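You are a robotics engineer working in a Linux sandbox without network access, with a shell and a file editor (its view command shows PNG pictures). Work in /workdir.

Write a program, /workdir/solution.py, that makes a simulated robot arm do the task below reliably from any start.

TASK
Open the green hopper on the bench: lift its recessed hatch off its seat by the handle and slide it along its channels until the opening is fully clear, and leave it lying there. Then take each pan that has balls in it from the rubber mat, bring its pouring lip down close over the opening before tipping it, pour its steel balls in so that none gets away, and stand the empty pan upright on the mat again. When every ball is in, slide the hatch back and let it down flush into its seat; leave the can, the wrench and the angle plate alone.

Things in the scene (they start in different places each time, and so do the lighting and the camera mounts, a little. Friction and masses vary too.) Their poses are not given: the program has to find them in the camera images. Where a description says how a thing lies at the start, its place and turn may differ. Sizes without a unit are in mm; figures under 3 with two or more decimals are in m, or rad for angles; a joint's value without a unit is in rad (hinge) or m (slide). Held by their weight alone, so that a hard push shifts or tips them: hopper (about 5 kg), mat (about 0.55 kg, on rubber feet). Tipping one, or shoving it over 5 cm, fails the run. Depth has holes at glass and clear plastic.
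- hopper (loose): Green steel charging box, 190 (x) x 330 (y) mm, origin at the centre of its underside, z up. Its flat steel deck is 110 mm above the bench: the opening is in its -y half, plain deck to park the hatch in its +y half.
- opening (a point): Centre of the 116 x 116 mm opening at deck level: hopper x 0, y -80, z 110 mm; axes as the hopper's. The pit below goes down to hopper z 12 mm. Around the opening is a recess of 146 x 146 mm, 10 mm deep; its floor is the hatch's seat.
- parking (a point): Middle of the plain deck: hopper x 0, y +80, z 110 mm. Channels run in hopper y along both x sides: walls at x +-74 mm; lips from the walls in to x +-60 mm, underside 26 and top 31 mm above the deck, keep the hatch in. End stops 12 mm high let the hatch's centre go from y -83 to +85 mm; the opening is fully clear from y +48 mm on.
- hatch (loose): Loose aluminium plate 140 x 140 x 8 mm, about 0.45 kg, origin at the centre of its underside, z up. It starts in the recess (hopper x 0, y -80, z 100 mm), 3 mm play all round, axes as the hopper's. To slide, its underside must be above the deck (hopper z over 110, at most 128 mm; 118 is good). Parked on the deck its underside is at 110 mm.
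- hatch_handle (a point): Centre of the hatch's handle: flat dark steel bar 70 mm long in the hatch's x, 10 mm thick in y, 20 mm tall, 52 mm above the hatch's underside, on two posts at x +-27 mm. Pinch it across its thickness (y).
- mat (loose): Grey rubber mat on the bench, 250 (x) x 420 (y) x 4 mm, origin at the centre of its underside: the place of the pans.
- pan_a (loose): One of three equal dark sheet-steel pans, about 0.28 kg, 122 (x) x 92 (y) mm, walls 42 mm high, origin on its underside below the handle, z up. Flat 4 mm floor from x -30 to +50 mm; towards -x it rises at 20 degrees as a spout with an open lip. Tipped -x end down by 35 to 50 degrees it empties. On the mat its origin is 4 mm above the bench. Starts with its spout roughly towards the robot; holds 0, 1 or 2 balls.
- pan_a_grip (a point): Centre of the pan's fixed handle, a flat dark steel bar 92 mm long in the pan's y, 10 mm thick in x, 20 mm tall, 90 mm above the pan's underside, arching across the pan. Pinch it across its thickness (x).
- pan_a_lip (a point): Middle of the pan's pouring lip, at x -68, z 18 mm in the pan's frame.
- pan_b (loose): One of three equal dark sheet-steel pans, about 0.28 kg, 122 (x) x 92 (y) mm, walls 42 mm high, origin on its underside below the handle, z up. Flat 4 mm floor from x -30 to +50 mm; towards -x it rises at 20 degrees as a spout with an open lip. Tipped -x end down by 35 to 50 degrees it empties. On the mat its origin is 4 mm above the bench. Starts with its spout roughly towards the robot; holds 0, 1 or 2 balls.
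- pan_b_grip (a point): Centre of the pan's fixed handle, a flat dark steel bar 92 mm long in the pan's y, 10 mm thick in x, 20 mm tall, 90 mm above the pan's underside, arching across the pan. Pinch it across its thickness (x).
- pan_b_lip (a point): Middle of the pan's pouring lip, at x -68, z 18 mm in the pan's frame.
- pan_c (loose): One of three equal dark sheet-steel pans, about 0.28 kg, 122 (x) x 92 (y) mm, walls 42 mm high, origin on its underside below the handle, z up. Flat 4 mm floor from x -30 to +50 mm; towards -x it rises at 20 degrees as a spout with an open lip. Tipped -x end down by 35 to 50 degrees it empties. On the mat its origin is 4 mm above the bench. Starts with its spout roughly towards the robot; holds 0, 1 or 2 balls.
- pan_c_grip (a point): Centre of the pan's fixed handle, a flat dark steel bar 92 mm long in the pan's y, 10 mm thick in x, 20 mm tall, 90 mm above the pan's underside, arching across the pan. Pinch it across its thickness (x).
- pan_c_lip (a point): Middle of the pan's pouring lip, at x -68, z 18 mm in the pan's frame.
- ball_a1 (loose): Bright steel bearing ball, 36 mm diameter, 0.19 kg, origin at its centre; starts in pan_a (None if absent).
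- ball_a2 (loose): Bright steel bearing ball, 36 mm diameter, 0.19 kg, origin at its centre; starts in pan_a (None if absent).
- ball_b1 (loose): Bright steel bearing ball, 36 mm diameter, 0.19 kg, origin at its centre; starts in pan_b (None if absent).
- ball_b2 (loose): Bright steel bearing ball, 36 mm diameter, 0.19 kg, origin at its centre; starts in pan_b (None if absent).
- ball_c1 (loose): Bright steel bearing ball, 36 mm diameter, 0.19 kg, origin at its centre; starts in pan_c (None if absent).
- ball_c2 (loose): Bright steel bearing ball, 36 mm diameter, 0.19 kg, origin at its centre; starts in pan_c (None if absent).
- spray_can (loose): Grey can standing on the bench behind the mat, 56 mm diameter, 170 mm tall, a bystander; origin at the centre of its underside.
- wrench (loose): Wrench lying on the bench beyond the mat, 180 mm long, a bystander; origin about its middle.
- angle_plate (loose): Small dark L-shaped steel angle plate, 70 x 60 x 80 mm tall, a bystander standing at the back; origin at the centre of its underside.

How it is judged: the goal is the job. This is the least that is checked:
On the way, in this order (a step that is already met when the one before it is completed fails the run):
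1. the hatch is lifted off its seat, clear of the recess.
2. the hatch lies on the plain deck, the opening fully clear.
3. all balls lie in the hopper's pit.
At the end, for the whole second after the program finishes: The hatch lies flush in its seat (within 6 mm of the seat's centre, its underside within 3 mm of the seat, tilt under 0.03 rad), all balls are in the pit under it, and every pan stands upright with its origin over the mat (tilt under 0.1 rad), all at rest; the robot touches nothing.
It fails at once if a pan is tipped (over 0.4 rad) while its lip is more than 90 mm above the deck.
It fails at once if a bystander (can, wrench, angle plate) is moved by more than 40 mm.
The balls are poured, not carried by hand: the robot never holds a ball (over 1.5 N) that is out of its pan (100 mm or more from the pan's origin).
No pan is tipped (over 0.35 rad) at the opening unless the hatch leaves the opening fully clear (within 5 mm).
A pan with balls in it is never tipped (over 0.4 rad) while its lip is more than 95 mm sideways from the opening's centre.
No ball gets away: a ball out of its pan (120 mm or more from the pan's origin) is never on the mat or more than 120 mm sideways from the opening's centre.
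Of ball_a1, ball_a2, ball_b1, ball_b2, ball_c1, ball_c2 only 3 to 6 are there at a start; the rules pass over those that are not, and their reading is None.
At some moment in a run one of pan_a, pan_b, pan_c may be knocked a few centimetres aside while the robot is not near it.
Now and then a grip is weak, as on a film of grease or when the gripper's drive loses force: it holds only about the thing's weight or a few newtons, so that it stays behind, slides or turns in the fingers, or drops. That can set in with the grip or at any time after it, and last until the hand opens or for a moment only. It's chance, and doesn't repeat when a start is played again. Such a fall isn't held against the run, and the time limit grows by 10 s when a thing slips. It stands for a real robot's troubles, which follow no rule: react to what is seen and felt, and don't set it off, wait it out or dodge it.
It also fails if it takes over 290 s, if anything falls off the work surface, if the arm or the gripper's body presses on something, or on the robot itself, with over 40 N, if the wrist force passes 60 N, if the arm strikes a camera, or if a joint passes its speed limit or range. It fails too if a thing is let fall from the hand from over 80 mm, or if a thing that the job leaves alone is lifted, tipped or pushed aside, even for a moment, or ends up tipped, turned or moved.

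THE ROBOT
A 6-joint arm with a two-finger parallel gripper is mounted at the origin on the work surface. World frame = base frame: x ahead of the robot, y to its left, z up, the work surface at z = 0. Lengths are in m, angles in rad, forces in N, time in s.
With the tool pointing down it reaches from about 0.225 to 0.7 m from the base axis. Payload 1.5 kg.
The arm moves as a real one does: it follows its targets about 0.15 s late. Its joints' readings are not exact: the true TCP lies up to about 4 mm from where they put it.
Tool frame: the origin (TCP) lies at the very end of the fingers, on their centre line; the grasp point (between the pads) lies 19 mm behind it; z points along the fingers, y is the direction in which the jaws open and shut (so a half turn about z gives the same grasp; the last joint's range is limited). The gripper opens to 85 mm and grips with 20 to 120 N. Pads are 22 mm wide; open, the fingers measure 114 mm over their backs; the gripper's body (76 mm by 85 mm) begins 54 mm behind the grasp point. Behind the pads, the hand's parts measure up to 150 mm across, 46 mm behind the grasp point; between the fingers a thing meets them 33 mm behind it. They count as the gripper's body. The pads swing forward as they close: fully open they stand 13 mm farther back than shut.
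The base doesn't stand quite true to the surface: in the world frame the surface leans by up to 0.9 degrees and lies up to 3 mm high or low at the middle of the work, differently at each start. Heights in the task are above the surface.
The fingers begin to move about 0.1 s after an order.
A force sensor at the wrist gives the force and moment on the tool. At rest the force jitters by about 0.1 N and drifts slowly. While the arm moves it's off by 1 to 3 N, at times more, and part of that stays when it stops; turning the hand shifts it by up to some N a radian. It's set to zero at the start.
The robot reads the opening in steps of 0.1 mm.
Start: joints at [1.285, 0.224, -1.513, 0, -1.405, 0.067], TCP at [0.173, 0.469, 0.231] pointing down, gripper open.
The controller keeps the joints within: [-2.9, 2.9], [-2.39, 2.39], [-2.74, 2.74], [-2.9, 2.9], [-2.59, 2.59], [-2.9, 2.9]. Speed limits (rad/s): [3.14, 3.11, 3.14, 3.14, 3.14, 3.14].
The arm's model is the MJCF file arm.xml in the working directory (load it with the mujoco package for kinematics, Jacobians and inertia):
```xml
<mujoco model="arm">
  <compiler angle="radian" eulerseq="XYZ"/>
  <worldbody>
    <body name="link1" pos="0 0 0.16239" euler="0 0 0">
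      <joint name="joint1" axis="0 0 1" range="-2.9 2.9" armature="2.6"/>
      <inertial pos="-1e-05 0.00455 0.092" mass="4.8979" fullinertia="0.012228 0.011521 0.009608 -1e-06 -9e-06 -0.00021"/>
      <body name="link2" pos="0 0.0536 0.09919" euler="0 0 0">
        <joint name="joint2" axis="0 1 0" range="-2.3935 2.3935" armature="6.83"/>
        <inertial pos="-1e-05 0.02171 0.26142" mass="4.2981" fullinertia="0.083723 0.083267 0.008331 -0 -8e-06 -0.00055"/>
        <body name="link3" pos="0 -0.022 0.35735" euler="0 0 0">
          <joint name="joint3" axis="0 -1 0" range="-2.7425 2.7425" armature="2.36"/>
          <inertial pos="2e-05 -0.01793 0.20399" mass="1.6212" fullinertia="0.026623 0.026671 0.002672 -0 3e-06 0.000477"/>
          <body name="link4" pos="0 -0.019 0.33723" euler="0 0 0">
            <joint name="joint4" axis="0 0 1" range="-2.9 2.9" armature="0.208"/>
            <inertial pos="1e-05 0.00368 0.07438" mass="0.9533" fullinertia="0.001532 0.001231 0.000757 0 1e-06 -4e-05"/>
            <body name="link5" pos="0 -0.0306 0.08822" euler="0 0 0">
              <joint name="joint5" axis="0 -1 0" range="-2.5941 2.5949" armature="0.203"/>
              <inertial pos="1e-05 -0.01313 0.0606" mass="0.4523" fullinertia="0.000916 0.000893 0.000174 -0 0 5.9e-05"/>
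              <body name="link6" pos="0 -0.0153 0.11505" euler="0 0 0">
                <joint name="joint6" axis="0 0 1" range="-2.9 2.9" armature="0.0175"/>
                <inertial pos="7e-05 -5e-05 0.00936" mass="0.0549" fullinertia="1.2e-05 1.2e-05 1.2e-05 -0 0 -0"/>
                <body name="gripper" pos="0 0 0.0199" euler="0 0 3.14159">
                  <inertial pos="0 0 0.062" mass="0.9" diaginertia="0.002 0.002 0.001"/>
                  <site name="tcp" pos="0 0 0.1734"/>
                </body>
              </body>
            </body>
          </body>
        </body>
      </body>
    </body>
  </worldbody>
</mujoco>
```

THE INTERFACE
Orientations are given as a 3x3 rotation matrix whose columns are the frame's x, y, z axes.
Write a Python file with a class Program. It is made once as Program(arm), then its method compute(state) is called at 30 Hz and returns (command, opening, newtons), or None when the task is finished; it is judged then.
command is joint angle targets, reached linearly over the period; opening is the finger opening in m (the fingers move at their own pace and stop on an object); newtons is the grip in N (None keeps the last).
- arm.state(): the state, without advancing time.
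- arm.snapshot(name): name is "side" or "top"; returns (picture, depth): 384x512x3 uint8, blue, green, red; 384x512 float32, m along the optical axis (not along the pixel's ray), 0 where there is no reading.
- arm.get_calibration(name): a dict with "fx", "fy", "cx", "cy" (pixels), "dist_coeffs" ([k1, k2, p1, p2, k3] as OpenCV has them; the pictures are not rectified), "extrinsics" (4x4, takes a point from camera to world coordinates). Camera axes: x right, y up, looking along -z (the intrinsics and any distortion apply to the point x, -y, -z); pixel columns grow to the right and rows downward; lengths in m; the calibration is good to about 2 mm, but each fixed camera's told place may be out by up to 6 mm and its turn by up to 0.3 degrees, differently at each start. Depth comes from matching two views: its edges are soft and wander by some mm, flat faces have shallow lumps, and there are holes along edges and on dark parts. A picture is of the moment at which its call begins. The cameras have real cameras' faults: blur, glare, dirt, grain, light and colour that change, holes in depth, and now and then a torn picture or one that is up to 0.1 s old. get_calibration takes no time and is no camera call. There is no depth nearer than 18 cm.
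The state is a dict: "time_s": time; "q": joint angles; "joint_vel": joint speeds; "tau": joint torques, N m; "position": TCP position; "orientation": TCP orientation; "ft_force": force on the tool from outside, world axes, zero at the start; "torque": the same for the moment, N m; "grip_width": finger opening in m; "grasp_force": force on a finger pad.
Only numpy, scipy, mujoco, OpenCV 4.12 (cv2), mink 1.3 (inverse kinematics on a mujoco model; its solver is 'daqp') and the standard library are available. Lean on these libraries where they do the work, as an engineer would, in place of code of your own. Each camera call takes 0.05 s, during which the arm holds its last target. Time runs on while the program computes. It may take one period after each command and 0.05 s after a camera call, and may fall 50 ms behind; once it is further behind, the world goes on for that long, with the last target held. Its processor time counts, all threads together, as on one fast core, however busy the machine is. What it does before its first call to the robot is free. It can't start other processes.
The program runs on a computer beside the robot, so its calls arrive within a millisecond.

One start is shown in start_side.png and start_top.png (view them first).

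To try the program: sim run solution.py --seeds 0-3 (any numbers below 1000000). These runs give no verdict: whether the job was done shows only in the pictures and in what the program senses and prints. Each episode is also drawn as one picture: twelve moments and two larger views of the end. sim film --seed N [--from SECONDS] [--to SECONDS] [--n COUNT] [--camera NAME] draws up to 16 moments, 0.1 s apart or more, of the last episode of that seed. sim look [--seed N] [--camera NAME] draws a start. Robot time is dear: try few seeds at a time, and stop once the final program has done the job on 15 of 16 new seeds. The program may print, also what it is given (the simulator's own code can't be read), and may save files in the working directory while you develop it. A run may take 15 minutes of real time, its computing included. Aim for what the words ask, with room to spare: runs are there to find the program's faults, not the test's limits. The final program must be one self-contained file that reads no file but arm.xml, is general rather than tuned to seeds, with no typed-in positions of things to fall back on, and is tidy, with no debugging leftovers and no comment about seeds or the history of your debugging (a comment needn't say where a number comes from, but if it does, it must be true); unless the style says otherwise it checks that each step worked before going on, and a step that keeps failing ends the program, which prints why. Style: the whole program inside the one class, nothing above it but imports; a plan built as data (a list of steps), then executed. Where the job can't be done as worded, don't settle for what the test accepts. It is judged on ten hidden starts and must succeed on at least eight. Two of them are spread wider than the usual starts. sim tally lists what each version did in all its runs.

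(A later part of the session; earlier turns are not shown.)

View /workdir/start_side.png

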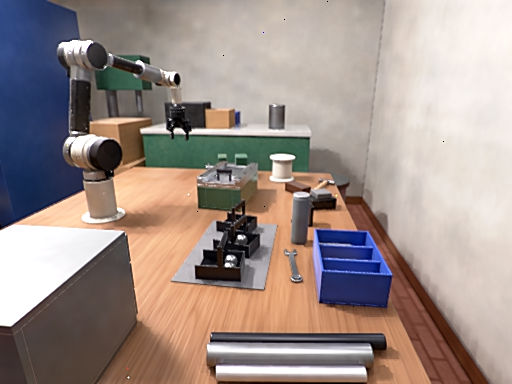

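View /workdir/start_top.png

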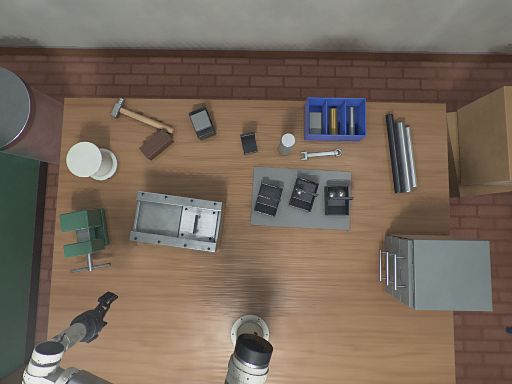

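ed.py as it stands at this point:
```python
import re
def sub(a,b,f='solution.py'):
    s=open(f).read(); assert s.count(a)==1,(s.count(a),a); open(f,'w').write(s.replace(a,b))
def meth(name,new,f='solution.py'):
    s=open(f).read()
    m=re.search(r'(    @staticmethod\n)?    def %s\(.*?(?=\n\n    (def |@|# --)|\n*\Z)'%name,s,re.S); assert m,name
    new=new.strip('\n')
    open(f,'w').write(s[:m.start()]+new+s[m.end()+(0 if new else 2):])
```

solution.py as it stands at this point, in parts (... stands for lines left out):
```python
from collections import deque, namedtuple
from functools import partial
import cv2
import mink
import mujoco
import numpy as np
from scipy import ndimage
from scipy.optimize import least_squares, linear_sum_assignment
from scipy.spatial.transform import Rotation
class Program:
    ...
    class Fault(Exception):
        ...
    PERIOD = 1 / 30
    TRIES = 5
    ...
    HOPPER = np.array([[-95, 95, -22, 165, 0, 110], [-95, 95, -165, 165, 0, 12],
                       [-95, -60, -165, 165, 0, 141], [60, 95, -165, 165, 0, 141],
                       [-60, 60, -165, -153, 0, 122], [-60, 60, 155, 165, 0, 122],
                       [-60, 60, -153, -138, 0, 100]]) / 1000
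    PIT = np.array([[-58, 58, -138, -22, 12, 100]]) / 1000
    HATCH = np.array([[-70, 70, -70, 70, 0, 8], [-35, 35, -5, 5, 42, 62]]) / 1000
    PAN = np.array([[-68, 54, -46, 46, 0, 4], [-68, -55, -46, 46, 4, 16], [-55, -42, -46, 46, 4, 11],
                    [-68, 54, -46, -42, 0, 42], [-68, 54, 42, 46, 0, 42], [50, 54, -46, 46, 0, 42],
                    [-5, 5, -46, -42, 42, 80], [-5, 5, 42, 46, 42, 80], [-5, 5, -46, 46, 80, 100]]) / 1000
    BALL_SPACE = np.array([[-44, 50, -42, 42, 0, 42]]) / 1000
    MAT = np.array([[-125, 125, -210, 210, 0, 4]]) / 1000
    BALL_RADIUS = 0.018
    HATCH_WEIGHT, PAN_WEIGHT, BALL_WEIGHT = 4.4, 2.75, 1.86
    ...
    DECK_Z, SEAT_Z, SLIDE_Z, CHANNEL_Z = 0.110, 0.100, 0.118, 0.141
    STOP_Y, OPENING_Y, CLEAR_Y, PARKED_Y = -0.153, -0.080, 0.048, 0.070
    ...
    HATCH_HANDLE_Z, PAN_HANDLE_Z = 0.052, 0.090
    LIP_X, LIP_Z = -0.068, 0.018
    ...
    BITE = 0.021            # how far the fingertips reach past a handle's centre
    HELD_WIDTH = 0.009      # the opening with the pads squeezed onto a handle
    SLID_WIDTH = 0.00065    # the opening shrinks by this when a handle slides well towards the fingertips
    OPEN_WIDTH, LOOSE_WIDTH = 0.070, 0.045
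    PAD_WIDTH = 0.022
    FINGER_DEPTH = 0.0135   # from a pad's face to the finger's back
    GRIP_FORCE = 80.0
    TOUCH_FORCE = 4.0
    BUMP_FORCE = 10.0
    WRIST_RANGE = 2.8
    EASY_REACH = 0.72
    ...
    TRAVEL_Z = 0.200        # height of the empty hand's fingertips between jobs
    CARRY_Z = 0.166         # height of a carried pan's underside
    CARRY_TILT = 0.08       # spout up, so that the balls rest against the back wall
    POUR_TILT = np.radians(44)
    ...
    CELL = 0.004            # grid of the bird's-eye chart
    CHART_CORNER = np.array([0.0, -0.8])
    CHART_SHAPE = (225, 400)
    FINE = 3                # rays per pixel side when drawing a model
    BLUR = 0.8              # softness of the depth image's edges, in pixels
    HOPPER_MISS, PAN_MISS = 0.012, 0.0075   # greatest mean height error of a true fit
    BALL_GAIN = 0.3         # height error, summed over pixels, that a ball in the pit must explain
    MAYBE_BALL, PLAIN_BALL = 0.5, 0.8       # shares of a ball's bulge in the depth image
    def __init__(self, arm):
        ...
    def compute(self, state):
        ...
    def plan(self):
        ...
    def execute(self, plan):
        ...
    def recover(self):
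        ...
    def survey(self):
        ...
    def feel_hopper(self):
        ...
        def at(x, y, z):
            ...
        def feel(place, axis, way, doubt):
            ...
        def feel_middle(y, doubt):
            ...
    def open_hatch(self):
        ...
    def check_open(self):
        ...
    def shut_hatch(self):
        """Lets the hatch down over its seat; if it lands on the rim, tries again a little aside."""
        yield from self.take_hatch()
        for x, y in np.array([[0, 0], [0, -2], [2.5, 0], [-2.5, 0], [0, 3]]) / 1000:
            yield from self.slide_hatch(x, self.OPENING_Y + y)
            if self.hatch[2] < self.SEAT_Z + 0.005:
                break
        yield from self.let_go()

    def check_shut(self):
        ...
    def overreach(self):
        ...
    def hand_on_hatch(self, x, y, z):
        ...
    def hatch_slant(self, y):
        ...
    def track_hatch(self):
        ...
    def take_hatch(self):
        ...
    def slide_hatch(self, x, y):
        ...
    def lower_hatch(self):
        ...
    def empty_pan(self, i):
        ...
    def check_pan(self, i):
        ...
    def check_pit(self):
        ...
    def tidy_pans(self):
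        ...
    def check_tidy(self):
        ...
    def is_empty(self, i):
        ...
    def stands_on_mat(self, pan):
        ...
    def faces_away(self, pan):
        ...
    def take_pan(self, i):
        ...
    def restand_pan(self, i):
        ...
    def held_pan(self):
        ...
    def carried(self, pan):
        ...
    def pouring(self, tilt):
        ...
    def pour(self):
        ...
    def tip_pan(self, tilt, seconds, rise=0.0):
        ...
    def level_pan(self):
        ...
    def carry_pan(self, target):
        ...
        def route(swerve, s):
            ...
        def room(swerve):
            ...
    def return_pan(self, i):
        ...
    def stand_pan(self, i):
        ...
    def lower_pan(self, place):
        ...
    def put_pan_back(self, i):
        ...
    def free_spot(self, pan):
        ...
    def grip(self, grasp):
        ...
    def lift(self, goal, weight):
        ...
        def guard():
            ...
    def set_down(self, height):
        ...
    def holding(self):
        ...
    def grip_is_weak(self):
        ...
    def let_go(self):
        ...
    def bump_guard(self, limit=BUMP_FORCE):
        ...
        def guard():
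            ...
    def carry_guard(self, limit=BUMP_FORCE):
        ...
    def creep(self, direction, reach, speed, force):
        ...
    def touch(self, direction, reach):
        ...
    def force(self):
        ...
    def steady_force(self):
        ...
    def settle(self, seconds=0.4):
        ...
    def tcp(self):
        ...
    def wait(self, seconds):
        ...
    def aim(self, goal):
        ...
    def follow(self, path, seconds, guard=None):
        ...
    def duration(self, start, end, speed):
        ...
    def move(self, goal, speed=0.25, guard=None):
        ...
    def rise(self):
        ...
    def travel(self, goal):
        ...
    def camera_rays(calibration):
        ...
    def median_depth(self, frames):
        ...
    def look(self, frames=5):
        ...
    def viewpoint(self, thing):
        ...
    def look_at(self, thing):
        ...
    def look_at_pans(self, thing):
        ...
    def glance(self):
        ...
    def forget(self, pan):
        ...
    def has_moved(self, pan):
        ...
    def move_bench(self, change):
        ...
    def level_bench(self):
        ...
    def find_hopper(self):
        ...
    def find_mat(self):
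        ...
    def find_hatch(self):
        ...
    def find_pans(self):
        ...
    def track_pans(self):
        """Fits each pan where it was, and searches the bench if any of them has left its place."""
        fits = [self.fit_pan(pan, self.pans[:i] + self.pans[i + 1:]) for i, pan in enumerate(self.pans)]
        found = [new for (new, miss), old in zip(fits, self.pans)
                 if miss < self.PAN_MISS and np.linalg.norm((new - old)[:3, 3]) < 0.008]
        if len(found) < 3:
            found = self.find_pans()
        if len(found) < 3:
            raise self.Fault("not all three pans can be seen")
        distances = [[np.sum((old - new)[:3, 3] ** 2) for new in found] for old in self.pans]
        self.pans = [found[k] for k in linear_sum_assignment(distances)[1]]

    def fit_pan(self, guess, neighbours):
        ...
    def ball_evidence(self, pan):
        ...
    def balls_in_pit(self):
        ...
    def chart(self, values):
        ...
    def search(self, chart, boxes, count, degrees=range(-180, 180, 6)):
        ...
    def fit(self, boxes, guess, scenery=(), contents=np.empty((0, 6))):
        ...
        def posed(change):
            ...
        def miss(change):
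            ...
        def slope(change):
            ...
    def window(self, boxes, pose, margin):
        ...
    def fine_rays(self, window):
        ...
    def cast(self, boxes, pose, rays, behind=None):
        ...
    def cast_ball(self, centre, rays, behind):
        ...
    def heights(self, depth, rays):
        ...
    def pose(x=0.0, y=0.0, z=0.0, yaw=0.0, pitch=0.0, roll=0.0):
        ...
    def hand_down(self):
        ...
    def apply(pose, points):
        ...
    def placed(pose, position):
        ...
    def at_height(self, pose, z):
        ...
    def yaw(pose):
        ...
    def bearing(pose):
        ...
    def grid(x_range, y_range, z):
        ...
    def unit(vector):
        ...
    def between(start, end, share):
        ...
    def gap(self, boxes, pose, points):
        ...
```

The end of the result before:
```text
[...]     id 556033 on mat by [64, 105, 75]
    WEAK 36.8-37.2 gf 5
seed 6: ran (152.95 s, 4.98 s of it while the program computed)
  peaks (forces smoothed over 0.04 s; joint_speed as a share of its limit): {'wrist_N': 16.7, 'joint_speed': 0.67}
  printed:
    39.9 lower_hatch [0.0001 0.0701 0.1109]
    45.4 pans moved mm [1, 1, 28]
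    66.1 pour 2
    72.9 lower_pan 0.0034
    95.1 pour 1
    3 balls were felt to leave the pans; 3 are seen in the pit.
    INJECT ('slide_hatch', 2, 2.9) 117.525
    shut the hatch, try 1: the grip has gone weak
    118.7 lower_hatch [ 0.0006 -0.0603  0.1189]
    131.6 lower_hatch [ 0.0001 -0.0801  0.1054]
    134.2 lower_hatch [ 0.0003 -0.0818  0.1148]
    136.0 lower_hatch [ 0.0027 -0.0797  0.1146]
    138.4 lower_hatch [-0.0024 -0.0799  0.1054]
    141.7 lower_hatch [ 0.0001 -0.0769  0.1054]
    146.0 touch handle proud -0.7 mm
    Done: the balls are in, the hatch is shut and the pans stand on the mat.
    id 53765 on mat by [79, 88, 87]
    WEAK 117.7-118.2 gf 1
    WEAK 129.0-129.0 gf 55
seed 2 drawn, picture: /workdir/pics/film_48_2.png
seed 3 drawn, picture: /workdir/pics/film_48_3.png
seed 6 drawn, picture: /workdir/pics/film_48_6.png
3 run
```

```bash
cd /workdir; cat > e8.py <<'E'
from ed import *
sub("[-2.5, 0], [0, 3]])","[-2.5, 0], [0, 3], [0, 0]])")
sub('''        distances = [[np.sum((old - new)[:3, 3] ** 2) for new in found] for old in self.pans]
        self.pans = [found[k] for k in linear_sum_assignment(distances)[1]]
''','''        distances = np.array([[np.linalg.norm((old - new)[:3, 3]) for new in found] for old in self.pans])
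        for i, k in zip(*linear_sum_assignment(distances ** 2)):
            if distances[i, k] > 0.010:
                print(f"Pan {i + 1} has moved by {distances[i, k] * 1000:.0f} mm.")
            self.pans[i] = found[k]
''')
E
python e8.py; sed -n 1,560p solution.py; awk 'length>120' solution.py; wc -l solution.py; for n in $(grep -oP '(?<=def )\w+|\b[A-Z][A-Z_]{2,}\b' solution.py|sort -u); do [ $(grep -ow $n solution.py|wc -l) -lt 2 ] && echo unused $n; done
```

```text
from collections import deque, namedtuple
from functools import partial

import cv2
import mink
import mujoco
import numpy as np
from scipy import ndimage
from scipy.optimize import least_squares, linear_sum_assignment
from scipy.spatial.transform import Rotation


class Program:
    """Opens the hopper, pours the pans' balls into it and shuts it again.

    Things are found by fitting box models to the top camera's depth. Light touches on the
    hopper then take out the offset between the camera and the arm. Poses are 4x4 matrices in
    the bench frame, which is the world frame levelled so that the bench top is z = 0.
    Everything that takes time is a generator that yields once per control period.
    """

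    class Fault(Exception):
        """A step did not work; the message says why."""

    Step = namedtuple("Step", "name do check")

    PERIOD = 1 / 30
    TRIES = 5

    # Shapes, as boxes: x from, x to, y from, y to, z from, z to.
    HOPPER = np.array([[-95, 95, -22, 165, 0, 110], [-95, 95, -165, 165, 0, 12],
                       [-95, -60, -165, 165, 0, 141], [60, 95, -165, 165, 0, 141],
                       [-60, 60, -165, -153, 0, 122], [-60, 60, 155, 165, 0, 122],
                       [-60, 60, -153, -138, 0, 100]]) / 1000
    PIT = np.array([[-58, 58, -138, -22, 12, 100]]) / 1000
    HATCH = np.array([[-70, 70, -70, 70, 0, 8], [-35, 35, -5, 5, 42, 62]]) / 1000
    PAN = np.array([[-68, 54, -46, 46, 0, 4], [-68, -55, -46, 46, 4, 16], [-55, -42, -46, 46, 4, 11],
                    [-68, 54, -46, -42, 0, 42], [-68, 54, 42, 46, 0, 42], [50, 54, -46, 46, 0, 42],
                    [-5, 5, -46, -42, 42, 80], [-5, 5, 42, 46, 42, 80], [-5, 5, -46, 46, 80, 100]]) / 1000
    BALL_SPACE = np.array([[-44, 50, -42, 42, 0, 42]]) / 1000
    MAT = np.array([[-125, 125, -210, 210, 0, 4]]) / 1000
    BALL_RADIUS = 0.018
    HATCH_WEIGHT, PAN_WEIGHT, BALL_WEIGHT = 4.4, 2.75, 1.86

    # Places in the hopper's frame.
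    DECK_Z, SEAT_Z, SLIDE_Z, CHANNEL_Z = 0.110, 0.100, 0.118, 0.141
    STOP_Y, OPENING_Y, CLEAR_Y, PARKED_Y = -0.153, -0.080, 0.048, 0.070

    # Places in the hatch's and the pans' frames.
    HATCH_HANDLE_Z, PAN_HANDLE_Z = 0.052, 0.090
    LIP_X, LIP_Z = -0.068, 0.018

    # The hand and the arm.
    BITE = 0.021            # how far the fingertips reach past a handle's centre
    HELD_WIDTH = 0.009      # the opening with the pads squeezed onto a handle
    SLID_WIDTH = 0.00065    # the opening shrinks by this when a handle slides well towards the fingertips
    OPEN_WIDTH, LOOSE_WIDTH = 0.070, 0.045
    PAD_WIDTH = 0.022
    FINGER_DEPTH = 0.0135   # from a pad's face to the finger's back
    GRIP_FORCE = 80.0
    TOUCH_FORCE = 4.0
    BUMP_FORCE = 10.0
    WRIST_RANGE = 2.8
    EASY_REACH = 0.72

    # Carrying and pouring.
    TRAVEL_Z = 0.200        # height of the empty hand's fingertips between jobs
    CARRY_Z = 0.166         # height of a carried pan's underside
    CARRY_TILT = 0.08       # spout up, so that the balls rest against the back wall
    POUR_TILT = np.radians(44)

    # Vision.
    CELL = 0.004            # grid of the bird's-eye chart
    CHART_CORNER = np.array([0.0, -0.8])
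    CHART_SHAPE = (225, 400)
    FINE = 3                # rays per pixel side when drawing a model
    BLUR = 0.8              # softness of the depth image's edges, in pixels
    HOPPER_MISS, PAN_MISS = 0.012, 0.0075   # greatest mean height error of a true fit
    BALL_GAIN = 0.3         # height error, summed over pixels, that a ball in the pit must explain
    MAYBE_BALL, PLAIN_BALL = 0.5, 0.8       # shares of a ball's bulge in the depth image

    def __init__(self, arm):
        cv2.setNumThreads(1)
        model = mujoco.MjModel.from_xml_path("arm.xml")
        self.joints = mink.Configuration(model)
        self.limits = [mink.ConfigurationLimit(model, min_distance_from_limits=0.05)]
        self.tcp_task = mink.FrameTask("tcp", "site", position_cost=1.0, orientation_cost=0.3)
        self.arm = arm
        self.eye, self.rays = self.camera_rays(arm.get_calibration("top"))
        self.state = arm.state()
        self.command = np.array(self.state["q"])
        self.opening = self.OPEN_WIDTH
        self.forces = deque(maxlen=6)
        self.unloaded = np.zeros(3)
        self.bench = np.eye(4)
        self.goal = self.tcp()
        self.picture = self.cloud = None
        self.hopper = self.mat = self.tall_points = None
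        self.hatch = np.array([0.0, self.OPENING_Y, self.SEAT_Z])
        self.pans = []
        self.most_evidence = []         # for each pan, the strongest sign of a ball seen in it
        self.poured = [[], [], []]      # for each pan, the balls felt to leave it at each pour
        self.pan_grasp = None           # the hand's pose in the frame of the pan it holds
        self.put_away = None            # how to put down what is in the hand
        self.needs_firm_grip = False
        self.firm_width = self.HELD_WIDTH
        self.script = self.execute(self.plan())

    def compute(self, state):
        self.state = state
        self.forces.append(np.array(state["ft_force"]))
        try:
            next(self.script)
        except StopIteration:
            return None
        return self.command, self.opening, self.GRIP_FORCE

    # ------------------------------------------------------------------ the plan

    def plan(self):
        return [
            self.Step("survey the bench", self.survey, None),
            self.Step("feel the hopper", self.feel_hopper, None),
            self.Step("open the hatch", self.open_hatch, self.check_open),
            *[self.Step(f"empty pan {i + 1}", partial(self.empty_pan, i), partial(self.check_pan, i))
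              for i in range(3)],
            self.Step("find the balls in the pit", lambda: self.look_at(self.hopper), self.check_pit),
            self.Step("shut the hatch", self.shut_hatch, self.check_shut),
            self.Step("stand knocked pans back on the mat", self.tidy_pans, self.check_tidy),
        ]

    def execute(self, plan):
        for step in plan:
            for attempt in range(1, self.TRIES + 1):
                try:
                    yield from step.do()
                    if step.check:
                        yield from step.check()
                    break
                except self.Fault as fault:
                    print(f"{step.name}, try {attempt}: {fault}")
                try:
                    yield from self.recover()
                except self.Fault as fault:
                    print(f"Stopped: could not free the hand: {fault}")
                    return
            else:
                print(f"Stopped: could not {step.name} in {self.TRIES} tries.")
                return
        print("Done: the balls are in, the hatch is shut and the pans stand on the mat.")

    def recover(self):
        """Puts down whatever is still in the hand and lets go."""
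        self.needs_firm_grip = False
        if self.put_away and self.holding():
            try:
                yield from self.put_away()
            except self.Fault:
                if self.holding():
                    raise
        yield from self.let_go()
        self.hatch = None

    # ------------------------------------------------------------------ finding things

    def survey(self):
        yield from self.look(7)
        self.level_bench()
        self.hopper = self.find_hopper()
        opening = self.hopper @ [0, self.OPENING_Y, 0, 1]
        self.pans = sorted(self.find_pans(), key=lambda pan: np.linalg.norm(pan[:, 3] - opening))
        if len(self.pans) < 3:
            raise self.Fault("not all three pans can be seen")
        self.most_evidence = [self.ball_evidence(pan) for pan in self.pans]
        self.mat = self.find_mat()
        tall = self.cloud[self.cloud[..., 2] > self.CARRY_Z - 0.03]
        self.tall_points = tall[self.gap(self.HOPPER, self.hopper, tall) > 0.02]

    def feel_hopper(self):
        """Touches the deck, the end stop by the opening and both channels at two places."""
        hand = self.hopper @ self.pose(yaw=np.pi) @ self.hand_down()
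        shift = np.zeros(3)     # where the hopper is felt, less where it was seen, in its own axes

        def at(x, y, z):
            return self.placed(hand, self.apply(self.hopper, shift + [x, y, z]))

        def feel(place, axis, way, doubt):
            """How far from the expected place the fingers meet a face, along an axis."""
            direction = way * np.eye(3)[axis]
            yield from self.move(at(*place - doubt * direction), 0.1, self.bump_guard())
            point = yield from self.touch(self.hopper[:3, :3] @ direction, 2 * doubt + 0.005)
            yield from self.move(self.pose(*self.hopper[:3, :3] @ direction * -0.004) @ self.goal)
            yield from self.wait(0.3)
            return self.apply(np.linalg.inv(self.hopper), point)[axis] - place[axis]

        def feel_middle(y, doubt):
            z = self.CHANNEL_Z - 0.012
            yield from self.move(at(0, y, z), 0.1, self.bump_guard())
            left = yield from feel(np.array([0.060 - self.FINGER_DEPTH, y, z]), 0, 1, doubt)
            right = yield from feel(np.array([self.FINGER_DEPTH - 0.060, y, z]), 0, -1, doubt)
            if abs(left - right) > 0.005:
                raise self.Fault("the channels were not felt at their distance apart")
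            return (left + right) / 2

        far, near = 0.010 if self.overreach() else 0.050, -0.123
        self.opening = 0.0
        yield from self.travel(at(0, far, self.TRAVEL_Z))
        shift[2] = yield from feel(np.array([0, far, self.DECK_Z]), 2, -1, 0.014)
        shift[0] = yield from feel_middle(far, 0.018)
        yield from self.travel(at(0, near, self.TRAVEL_Z))
        yield from self.move(at(0, near, self.DECK_Z + 0.004), 0.08, self.bump_guard())
        shift[1] = yield from feel(np.array([0, self.STOP_Y + self.PAD_WIDTH / 2, self.DECK_Z + 0.004]), 1, -1, 0.018)
        turn = ((yield from feel_middle(near, 0.008)) - shift[0]) / (far - near)
        shift[0] += turn * far
        if abs(turn) > 0.035:
            raise self.Fault("the touches do not match the hopper as it was seen")
        self.move_bench(self.pose(*self.hopper[:3, :3] @ shift))
        self.hopper = self.hopper @ self.pose(yaw=turn)

    # ------------------------------------------------------------------ the hatch

    def open_hatch(self):
        yield from self.take_hatch()
        yield from self.slide_hatch(0.0, self.PARKED_Y)
        if abs(self.hatch[2] - self.DECK_Z) > 0.005:
            raise self.Fault("the hatch did not come down at deck height")
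        yield from self.let_go()

    def check_open(self):
        yield from self.look_at(self.hopper)
        if self.find_hatch()[1] < self.CLEAR_Y + 0.008:
            raise self.Fault("the hatch does not leave the opening clear")

    def shut_hatch(self):
        """Lets the hatch down over its seat; if it lands on the rim, tries again a little aside."""
        yield from self.take_hatch()
        for x, y in np.array([[0, 0], [0, -2], [2.5, 0], [-2.5, 0], [0, 3], [0, 0]]) / 1000:
            yield from self.slide_hatch(x, self.OPENING_Y + y)
            if self.hatch[2] < self.SEAT_Z + 0.005:
                break
        yield from self.let_go()

    def check_shut(self):
        """Feels the height of the handle, which stands proud unless the hatch is in its seat."""
        self.opening = 0.0
        top = self.SEAT_Z + self.HATCH[1, 5]
        above = self.apply(self.hopper, [0, self.OPENING_Y, top + 0.014])
        yield from self.wait(0.8)
        yield from self.move(self.placed(self.goal, above), 0.08, self.bump_guard())
        low_corner = abs(self.goal[2, 0]) * self.PAD_WIDTH / 2
        proud = (yield from self.touch(-self.hopper[:3, 2], 0.022))[2] - low_corner - top
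        yield from self.look_at(self.hopper)
        if proud > 0.003 or abs(self.find_hatch()[1] - self.OPENING_Y) > 0.012:
            raise self.Fault("the hatch is not flush in its seat")

    def overreach(self):
        """By how much the parked hatch lies beyond the easy reach of an upright hand."""
        return max(np.linalg.norm(self.apply(self.hopper, [0, self.PARKED_Y, 0])) - self.EASY_REACH, 0.0)

    def hand_on_hatch(self, x, y, z):
        """The hand's pose with the hatch at this place in the hopper's frame; it leans out to a far one."""
        lean = self.pose(pitch=-min(4 * self.overreach(), 0.3))
        fingertips = self.pose(x, y, z + self.HATCH_HANDLE_Z - self.BITE)
        return self.hopper @ fingertips @ lean @ self.pose(yaw=np.pi / 2) @ self.hand_down()

    def hatch_slant(self, y):
        """How the hatch slants when left part way, one edge in the recess, with its handle at this y."""
        return float(np.interp(y, [-0.074, -0.040, -0.014], [0.075, 0.10, 0.14], left=0, right=0))

    def track_hatch(self):
        self.hatch = self.apply(np.linalg.inv(self.hopper), self.tcp()[:3, 3])
        self.hatch[2] -= self.HATCH_HANDLE_Z - self.BITE

    def take_hatch(self):
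        if self.hatch is None:
            yield from self.look_at(self.hopper)
            self.hatch = self.find_hatch()
        slant = self.pose(z=-self.BITE, roll=self.hatch_slant(self.hatch[1])) @ self.pose(z=self.BITE)
        grasp = self.hand_on_hatch(*self.hatch) @ slant
        yield from self.rise()
        self.opening = self.LOOSE_WIDTH
        yield from self.travel(self.at_height(grasp, self.TRAVEL_Z))
        yield from self.grip(grasp)
        self.put_away = self.lower_hatch
        self.track_hatch()

    def slide_hatch(self, x, y):
        """Lifts the gripped hatch, slides it to a place and lets it down there."""
        yield from self.lift(self.hand_on_hatch(*self.hatch[:2], self.SLIDE_Z), self.HATCH_WEIGHT)
        yield from self.move(self.hand_on_hatch(x, y, self.SLIDE_Z), 0.05, self.carry_guard())
        yield from self.lower_hatch()

    def lower_hatch(self):
        self.track_hatch()
        yield from self.set_down(self.hatch[2] - self.SEAT_Z)
        self.track_hatch()

    # ------------------------------------------------------------------ the pans

    def empty_pan(self, i):
        yield from self.look_at_pans(self.pans[i])
        if not self.is_empty(i) and self.faces_away(self.pans[i]):
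            yield from self.restand_pan(i)
            yield from self.look_at_pans(self.pans[i])
        if not self.is_empty(i):
            yield from self.take_pan(i)
            self.poured[i].append((yield from self.pour()))
            yield from self.return_pan(i)
            yield from self.let_go()
        elif not self.stands_on_mat(self.pans[i]):
            yield from self.restand_pan(i)

    def check_pan(self, i):
        yield from self.look_at_pans(self.pans[i])
        if not self.stands_on_mat(self.pans[i]):
            raise self.Fault("the pan does not stand on the mat")
        if not self.is_empty(i):
            raise self.Fault("a ball seems to be still in the pan")

    def check_pit(self):
        """The balls felt to leave the pans must show in the pit, bar one that may lie out of sight."""
        yield from self.look()
        felt, seen = sum(map(sum, self.poured)), self.balls_in_pit()
        print(f"{felt} balls were felt to leave the pans; {seen} are seen in the pit.")
        if seen < felt - 1:
            raise self.Fault("balls are missing from the pit")

    def tidy_pans(self):
        yield from self.look_at_pans(self.mat)
        for i in range(len(self.pans)):
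            if not self.stands_on_mat(self.pans[i]):
                yield from self.restand_pan(i)
                yield from self.look_at_pans(self.mat)

    def check_tidy(self):
        yield from self.look_at_pans(self.mat)
        if not all(map(self.stands_on_mat, self.pans)):
            raise self.Fault("a pan does not stand on the mat")

    def is_empty(self, i):
        """A pan that may hold a ball is poured; it is poured again only if one plainly shows and can be left."""
        poured = self.poured[i]
        if not poured:
            self.most_evidence[i] = max(self.most_evidence[i], self.ball_evidence(self.pans[i]))
            return self.most_evidence[i] < self.MAYBE_BALL
        return sum(poured) >= 2 or 0 in poured or self.ball_evidence(self.pans[i]) < self.PLAIN_BALL

    def stands_on_mat(self, pan):
        return pan[2, 2] > np.cos(0.08) and self.gap(self.MAT, self.mat, pan[:3, 3]) < -0.025

    def faces_away(self, pan):
        """Whether a pan is turned too far for the wrist to take it the way round that pouring needs."""
        return self.yaw(pan) + np.pi / 2 - self.bearing(pan) > self.WRIST_RANGE

    def take_pan(self, i):
        pan = self.pans[i]
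        way_round = 0.0 if self.faces_away(pan) else np.pi
        self.pan_grasp = self.pose(z=self.PAN_HANDLE_Z - self.BITE, yaw=way_round) @ self.hand_down()
        self.opening = self.OPEN_WIDTH
        yield from self.travel(pan @ self.pan_grasp @ self.pose(z=-0.055))
        yield from self.wait(0.2)
        if self.has_moved(pan):
            raise self.Fault("the pan moved while the hand was on its way")
        yield from self.grip(pan @ self.pan_grasp)
        self.put_away = partial(self.put_pan_back, i)
        self.forget(pan)
        yield from self.lift(self.pose(z=0.014) @ self.goal, self.PAN_WEIGHT)

    def restand_pan(self, i):
        yield from self.take_pan(i)
        yield from self.return_pan(i)
        yield from self.let_go()

    def held_pan(self):
        return self.goal @ np.linalg.inv(self.pan_grasp)

    def carried(self, pan):
        """The pose in which a pan is carried above the given one."""
        return self.pose(*pan[:2, 3], self.CARRY_Z, self.yaw(pan), self.CARRY_TILT)

    def pouring(self, tilt):
        """A pan's pose between the channels, spout to hopper +y; the lip sinks as it tips."""
        height = np.interp(tilt, [-self.CARRY_TILT, 0, self.POUR_TILT], [0.051, 0.043, 0.022])
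        lip = self.pose(0, self.OPENING_Y - 0.022, self.DECK_Z + height, -np.pi / 2, -tilt)
        return self.hopper @ lip @ self.pose(-self.LIP_X, 0, -self.LIP_Z)

    def pour(self):
        """Pours the held pan out over the opening; returns how many balls' weight it lost."""
        ready = self.pouring(-self.CARRY_TILT)
        yield from self.carry_pan(ready)
        yield from self.settle(0.2)
        yield from self.move(ready @ self.pan_grasp, 0.035, self.carry_guard(8))
        before = yield from self.settle(0.3)
        yield from self.tip_pan(self.POUR_TILT, 3.0)
        yield from self.wait(0.5)
        yield from self.level_pan()
        after = yield from self.settle()
        return round((after - before)[2] / self.BALL_WEIGHT)

    def tip_pan(self, tilt, seconds, rise=0.0):
        start = np.arcsin(self.held_pan()[2, 0])
        yield from self.follow(
            lambda s: self.pose(z=s * rise) @ self.pouring(start + s * (tilt - start)) @ self.pan_grasp,
            seconds, self.carry_guard(18))

    def level_pan(self):
        self.needs_firm_grip = False
        yield from self.tip_pan(-self.CARRY_TILT, 1.4, rise=0.02)

    def carry_pan(self, target):
        """Lifts the pan and takes it to above the target, swerving round anything tall."""
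        start, end = self.carried(self.held_pan()), self.carried(target)
        inward = -self.unit(start[:2, 3] + end[:2, 3])

        def route(swerve, s):
            return self.pose(*inward * swerve * np.sin(np.pi * s)) @ self.between(start, end, s)

        def room(swerve):
            return min(self.gap(self.PAN, route(swerve, s), self.tall_points).min(initial=0.04)
                       for s in np.linspace(0.1, 0.9, 9))

        swerve = max((0.0, 0.05, 0.1), key=room)
        yield from self.move(start @ self.pan_grasp, 0.12, self.carry_guard(16))
        yield from self.follow(lambda s: route(swerve, s) @ self.pan_grasp,
                               self.duration(start, end, 0.2), self.carry_guard(16))

    def return_pan(self, i):
        """Stands the held pan on a free part of the mat."""
        self.needs_firm_grip = False
        if self.held_pan()[2, 0] > 0.02 and self.held_pan()[2, 3] > self.DECK_Z:
            yield from self.level_pan()
        try:
            yield from self.stand_pan(i)
        except self.Fault:
            if not self.holding():
                raise
            yield from self.carry_pan(self.viewpoint(self.mat))
            yield from self.wait(0.3)
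            yield from self.stand_pan(i)

    def stand_pan(self, i):
        if self.held_pan()[2, 3] > self.CHANNEL_Z:
            self.glance()
        self.pans[i] = self.free_spot(self.pans[i])
        yield from self.carry_pan(self.pans[i])
        yield from self.lower_pan(self.pans[i])

    def lower_pan(self, place):
        """The last stretch is felt, since the pan may have slid down in the fingers."""
        height = min(0.03, self.held_pan()[2, 3] - place[2, 3])
        yield from self.settle(0.2)
        yield from self.move(self.pose(z=height) @ place @ self.pan_grasp, 0.08, self.carry_guard())
        yield from self.set_down(height)

    def put_pan_back(self, i):
        """Puts the held pan down by the shortest way."""
        if np.linalg.norm((self.held_pan() - self.pans[i])[:2, 3]) < 0.012:
            yield from self.lower_pan(self.pans[i])
        else:
            yield from self.return_pan(i)

    def free_spot(self, pan):
        """The pose nearest to a pan's last one that is well on the mat and clear of other things."""
        room = ndimage.distance_transform_edt(self.chart(self.cloud[..., 2].clip(0, 0.05)) < 0.018) * self.CELL
        footprint = self.grid((*self.PAN[0, :2], 9), (*self.PAN[0, 2:4], 7), 0.0)
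        places = np.vstack([pan[:3, 3], self.apply(self.mat, self.grid((-0.07, 0.07, 25), (-0.17, 0.17, 59), 0.0))])
        places[:, 2] = self.MAT[0, 5]
        yaws = [self.yaw(self.mat)] if self.faces_away(pan) else [self.yaw(pan), self.yaw(self.mat)]
        options = []
        for yaw in yaws:
            points = places[:, None] + self.apply(self.pose(yaw=yaw), footprint)
            cells = np.moveaxis((points[..., :2] - self.CHART_CORNER) / self.CELL, -1, 0)
            clearance = ndimage.map_coordinates(room, cells, order=1).min(axis=1)
            overhang = self.gap(self.MAT, self.mat, points).max(axis=1)
            cost = (np.linalg.norm(places[:, :2] - pan[:2, 3], axis=1)
                    + 40 * np.maximum(0.014 - clearance, 0) + 10 * np.maximum(overhang + 0.006, 0))
            options.append((cost.min(), self.pose(*places[cost.argmin()], yaw)))
        return min(options, key=lambda option: option[0])[1]

    # ------------------------------------------------------------------ the hand

    def grip(self, grasp):
        """Moves in on a handle and closes on it, giving way to whichever pad meets it first."""
        yield from self.settle(0.2)
        yield from self.move(grasp, 0.06, self.bump_guard())
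        self.unloaded = yield from self.settle()
        jaw = grasp[:3, 1]
        for self.opening in np.r_[np.full(8, 0.03), np.linspace(0.03, 0.006, 30), np.zeros(18)]:
            push = (self.force() - self.unloaded) @ jaw
            give = np.clip((push - np.clip(push, -1.5, 1.5)) * 4e-5, -4e-4, 4e-4)
            yield from self.aim(self.pose(*give * jaw) @ self.goal)
        if not self.holding():
            raise self.Fault("the fingers did not close on the handle")
        self.firm_width = min(self.state["grip_width"], self.HELD_WIDTH)

    def lift(self, goal, weight):
        """Gently lifts what has been gripped and checks that it hangs firmly in the hand."""
        def guard():
            if (self.unloaded - self.force())[2] > 2 * self.BUMP_FORCE:
                return "something holds the handle down"

        yield from self.move(goal, 0.012, guard)
        if (self.unloaded - (yield from self.settle()))[2] < weight / 2:
            raise self.Fault("the handle did not come up with the hand")
        if self.grip_is_weak():
            raise self.Fault("the grip is weak")
        self.needs_firm_grip = True

    def set_down(self, height):
        """Lowers what is held until it is felt to rest, or at most a little further than its height."""
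        self.needs_firm_grip = False
        if (self.force() - self.unloaded)[2] < self.TOUCH_FORCE:
            yield from self.creep([0, 0, -1], height + 0.008, 0.013, self.TOUCH_FORCE + 1)

    def holding(self):
        return self.opening == 0 and abs(self.state["grip_width"] - self.HELD_WIDTH) < 0.004

    def grip_is_weak(self):
        return (self.state["grasp_force"] < 0.65 * self.GRIP_FORCE
                or self.state["grip_width"] < self.firm_width - self.SLID_WIDTH)

    def let_go(self):
        """Opens the fingers, unless they are shut on nothing, and backs the hand off."""
        self.put_away = None
        if self.state["grip_width"] > 0.003:
            self.opening = max(self.opening, self.LOOSE_WIDTH)
        yield from self.wait(0.6)
        yield from self.move(self.goal @ self.pose(z=-0.04), 0.06)

    def bump_guard(self, limit=BUMP_FORCE):
        zero = self.steady_force()

        def guard():
            if np.linalg.norm(self.force() - zero) > limit:
                return "the hand met something in its way"
        return guard

    def carry_guard(self, limit=BUMP_FORCE):
        bumped = self.bump_guard(limit)
        return lambda: bumped() if self.holding() else "the handle slipped from the fingers"

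    def creep(self, direction, reach, speed, force):
        """Creeps on until something pushes back; returns where the TCP was then, or None."""
        direction = np.asarray(direction, float)
        zero = yield from self.settle()
        start = self.goal
        for distance in np.arange(0, reach, speed * self.PERIOD):
            yield from self.aim(self.pose(*distance * direction) @ start)
            if (zero - self.force()) @ direction > force:
                point = self.tcp()[:3, 3]
                ahead = (self.goal[:3, 3] - point) @ direction
                yield from self.aim(self.pose(*-ahead * direction) @ self.goal)
                return point
        return None

    def touch(self, direction, reach):
        point = yield from self.creep(direction, reach, 0.010, self.TOUCH_FORCE)
        if point is None:
            raise self.Fault("nothing was felt where a surface should be")
        return point
            costs.append(cv2.matchTemplate(np.pad(chart, half), stamp, cv2.TM_SQDIFF, mask=weight) / np.sum(weight ** 2))
965 solution.py
unused INTER_AREA
unused TCP
unused TM_SQDIFF
unused ZYX
unused __init__
unused compute
```

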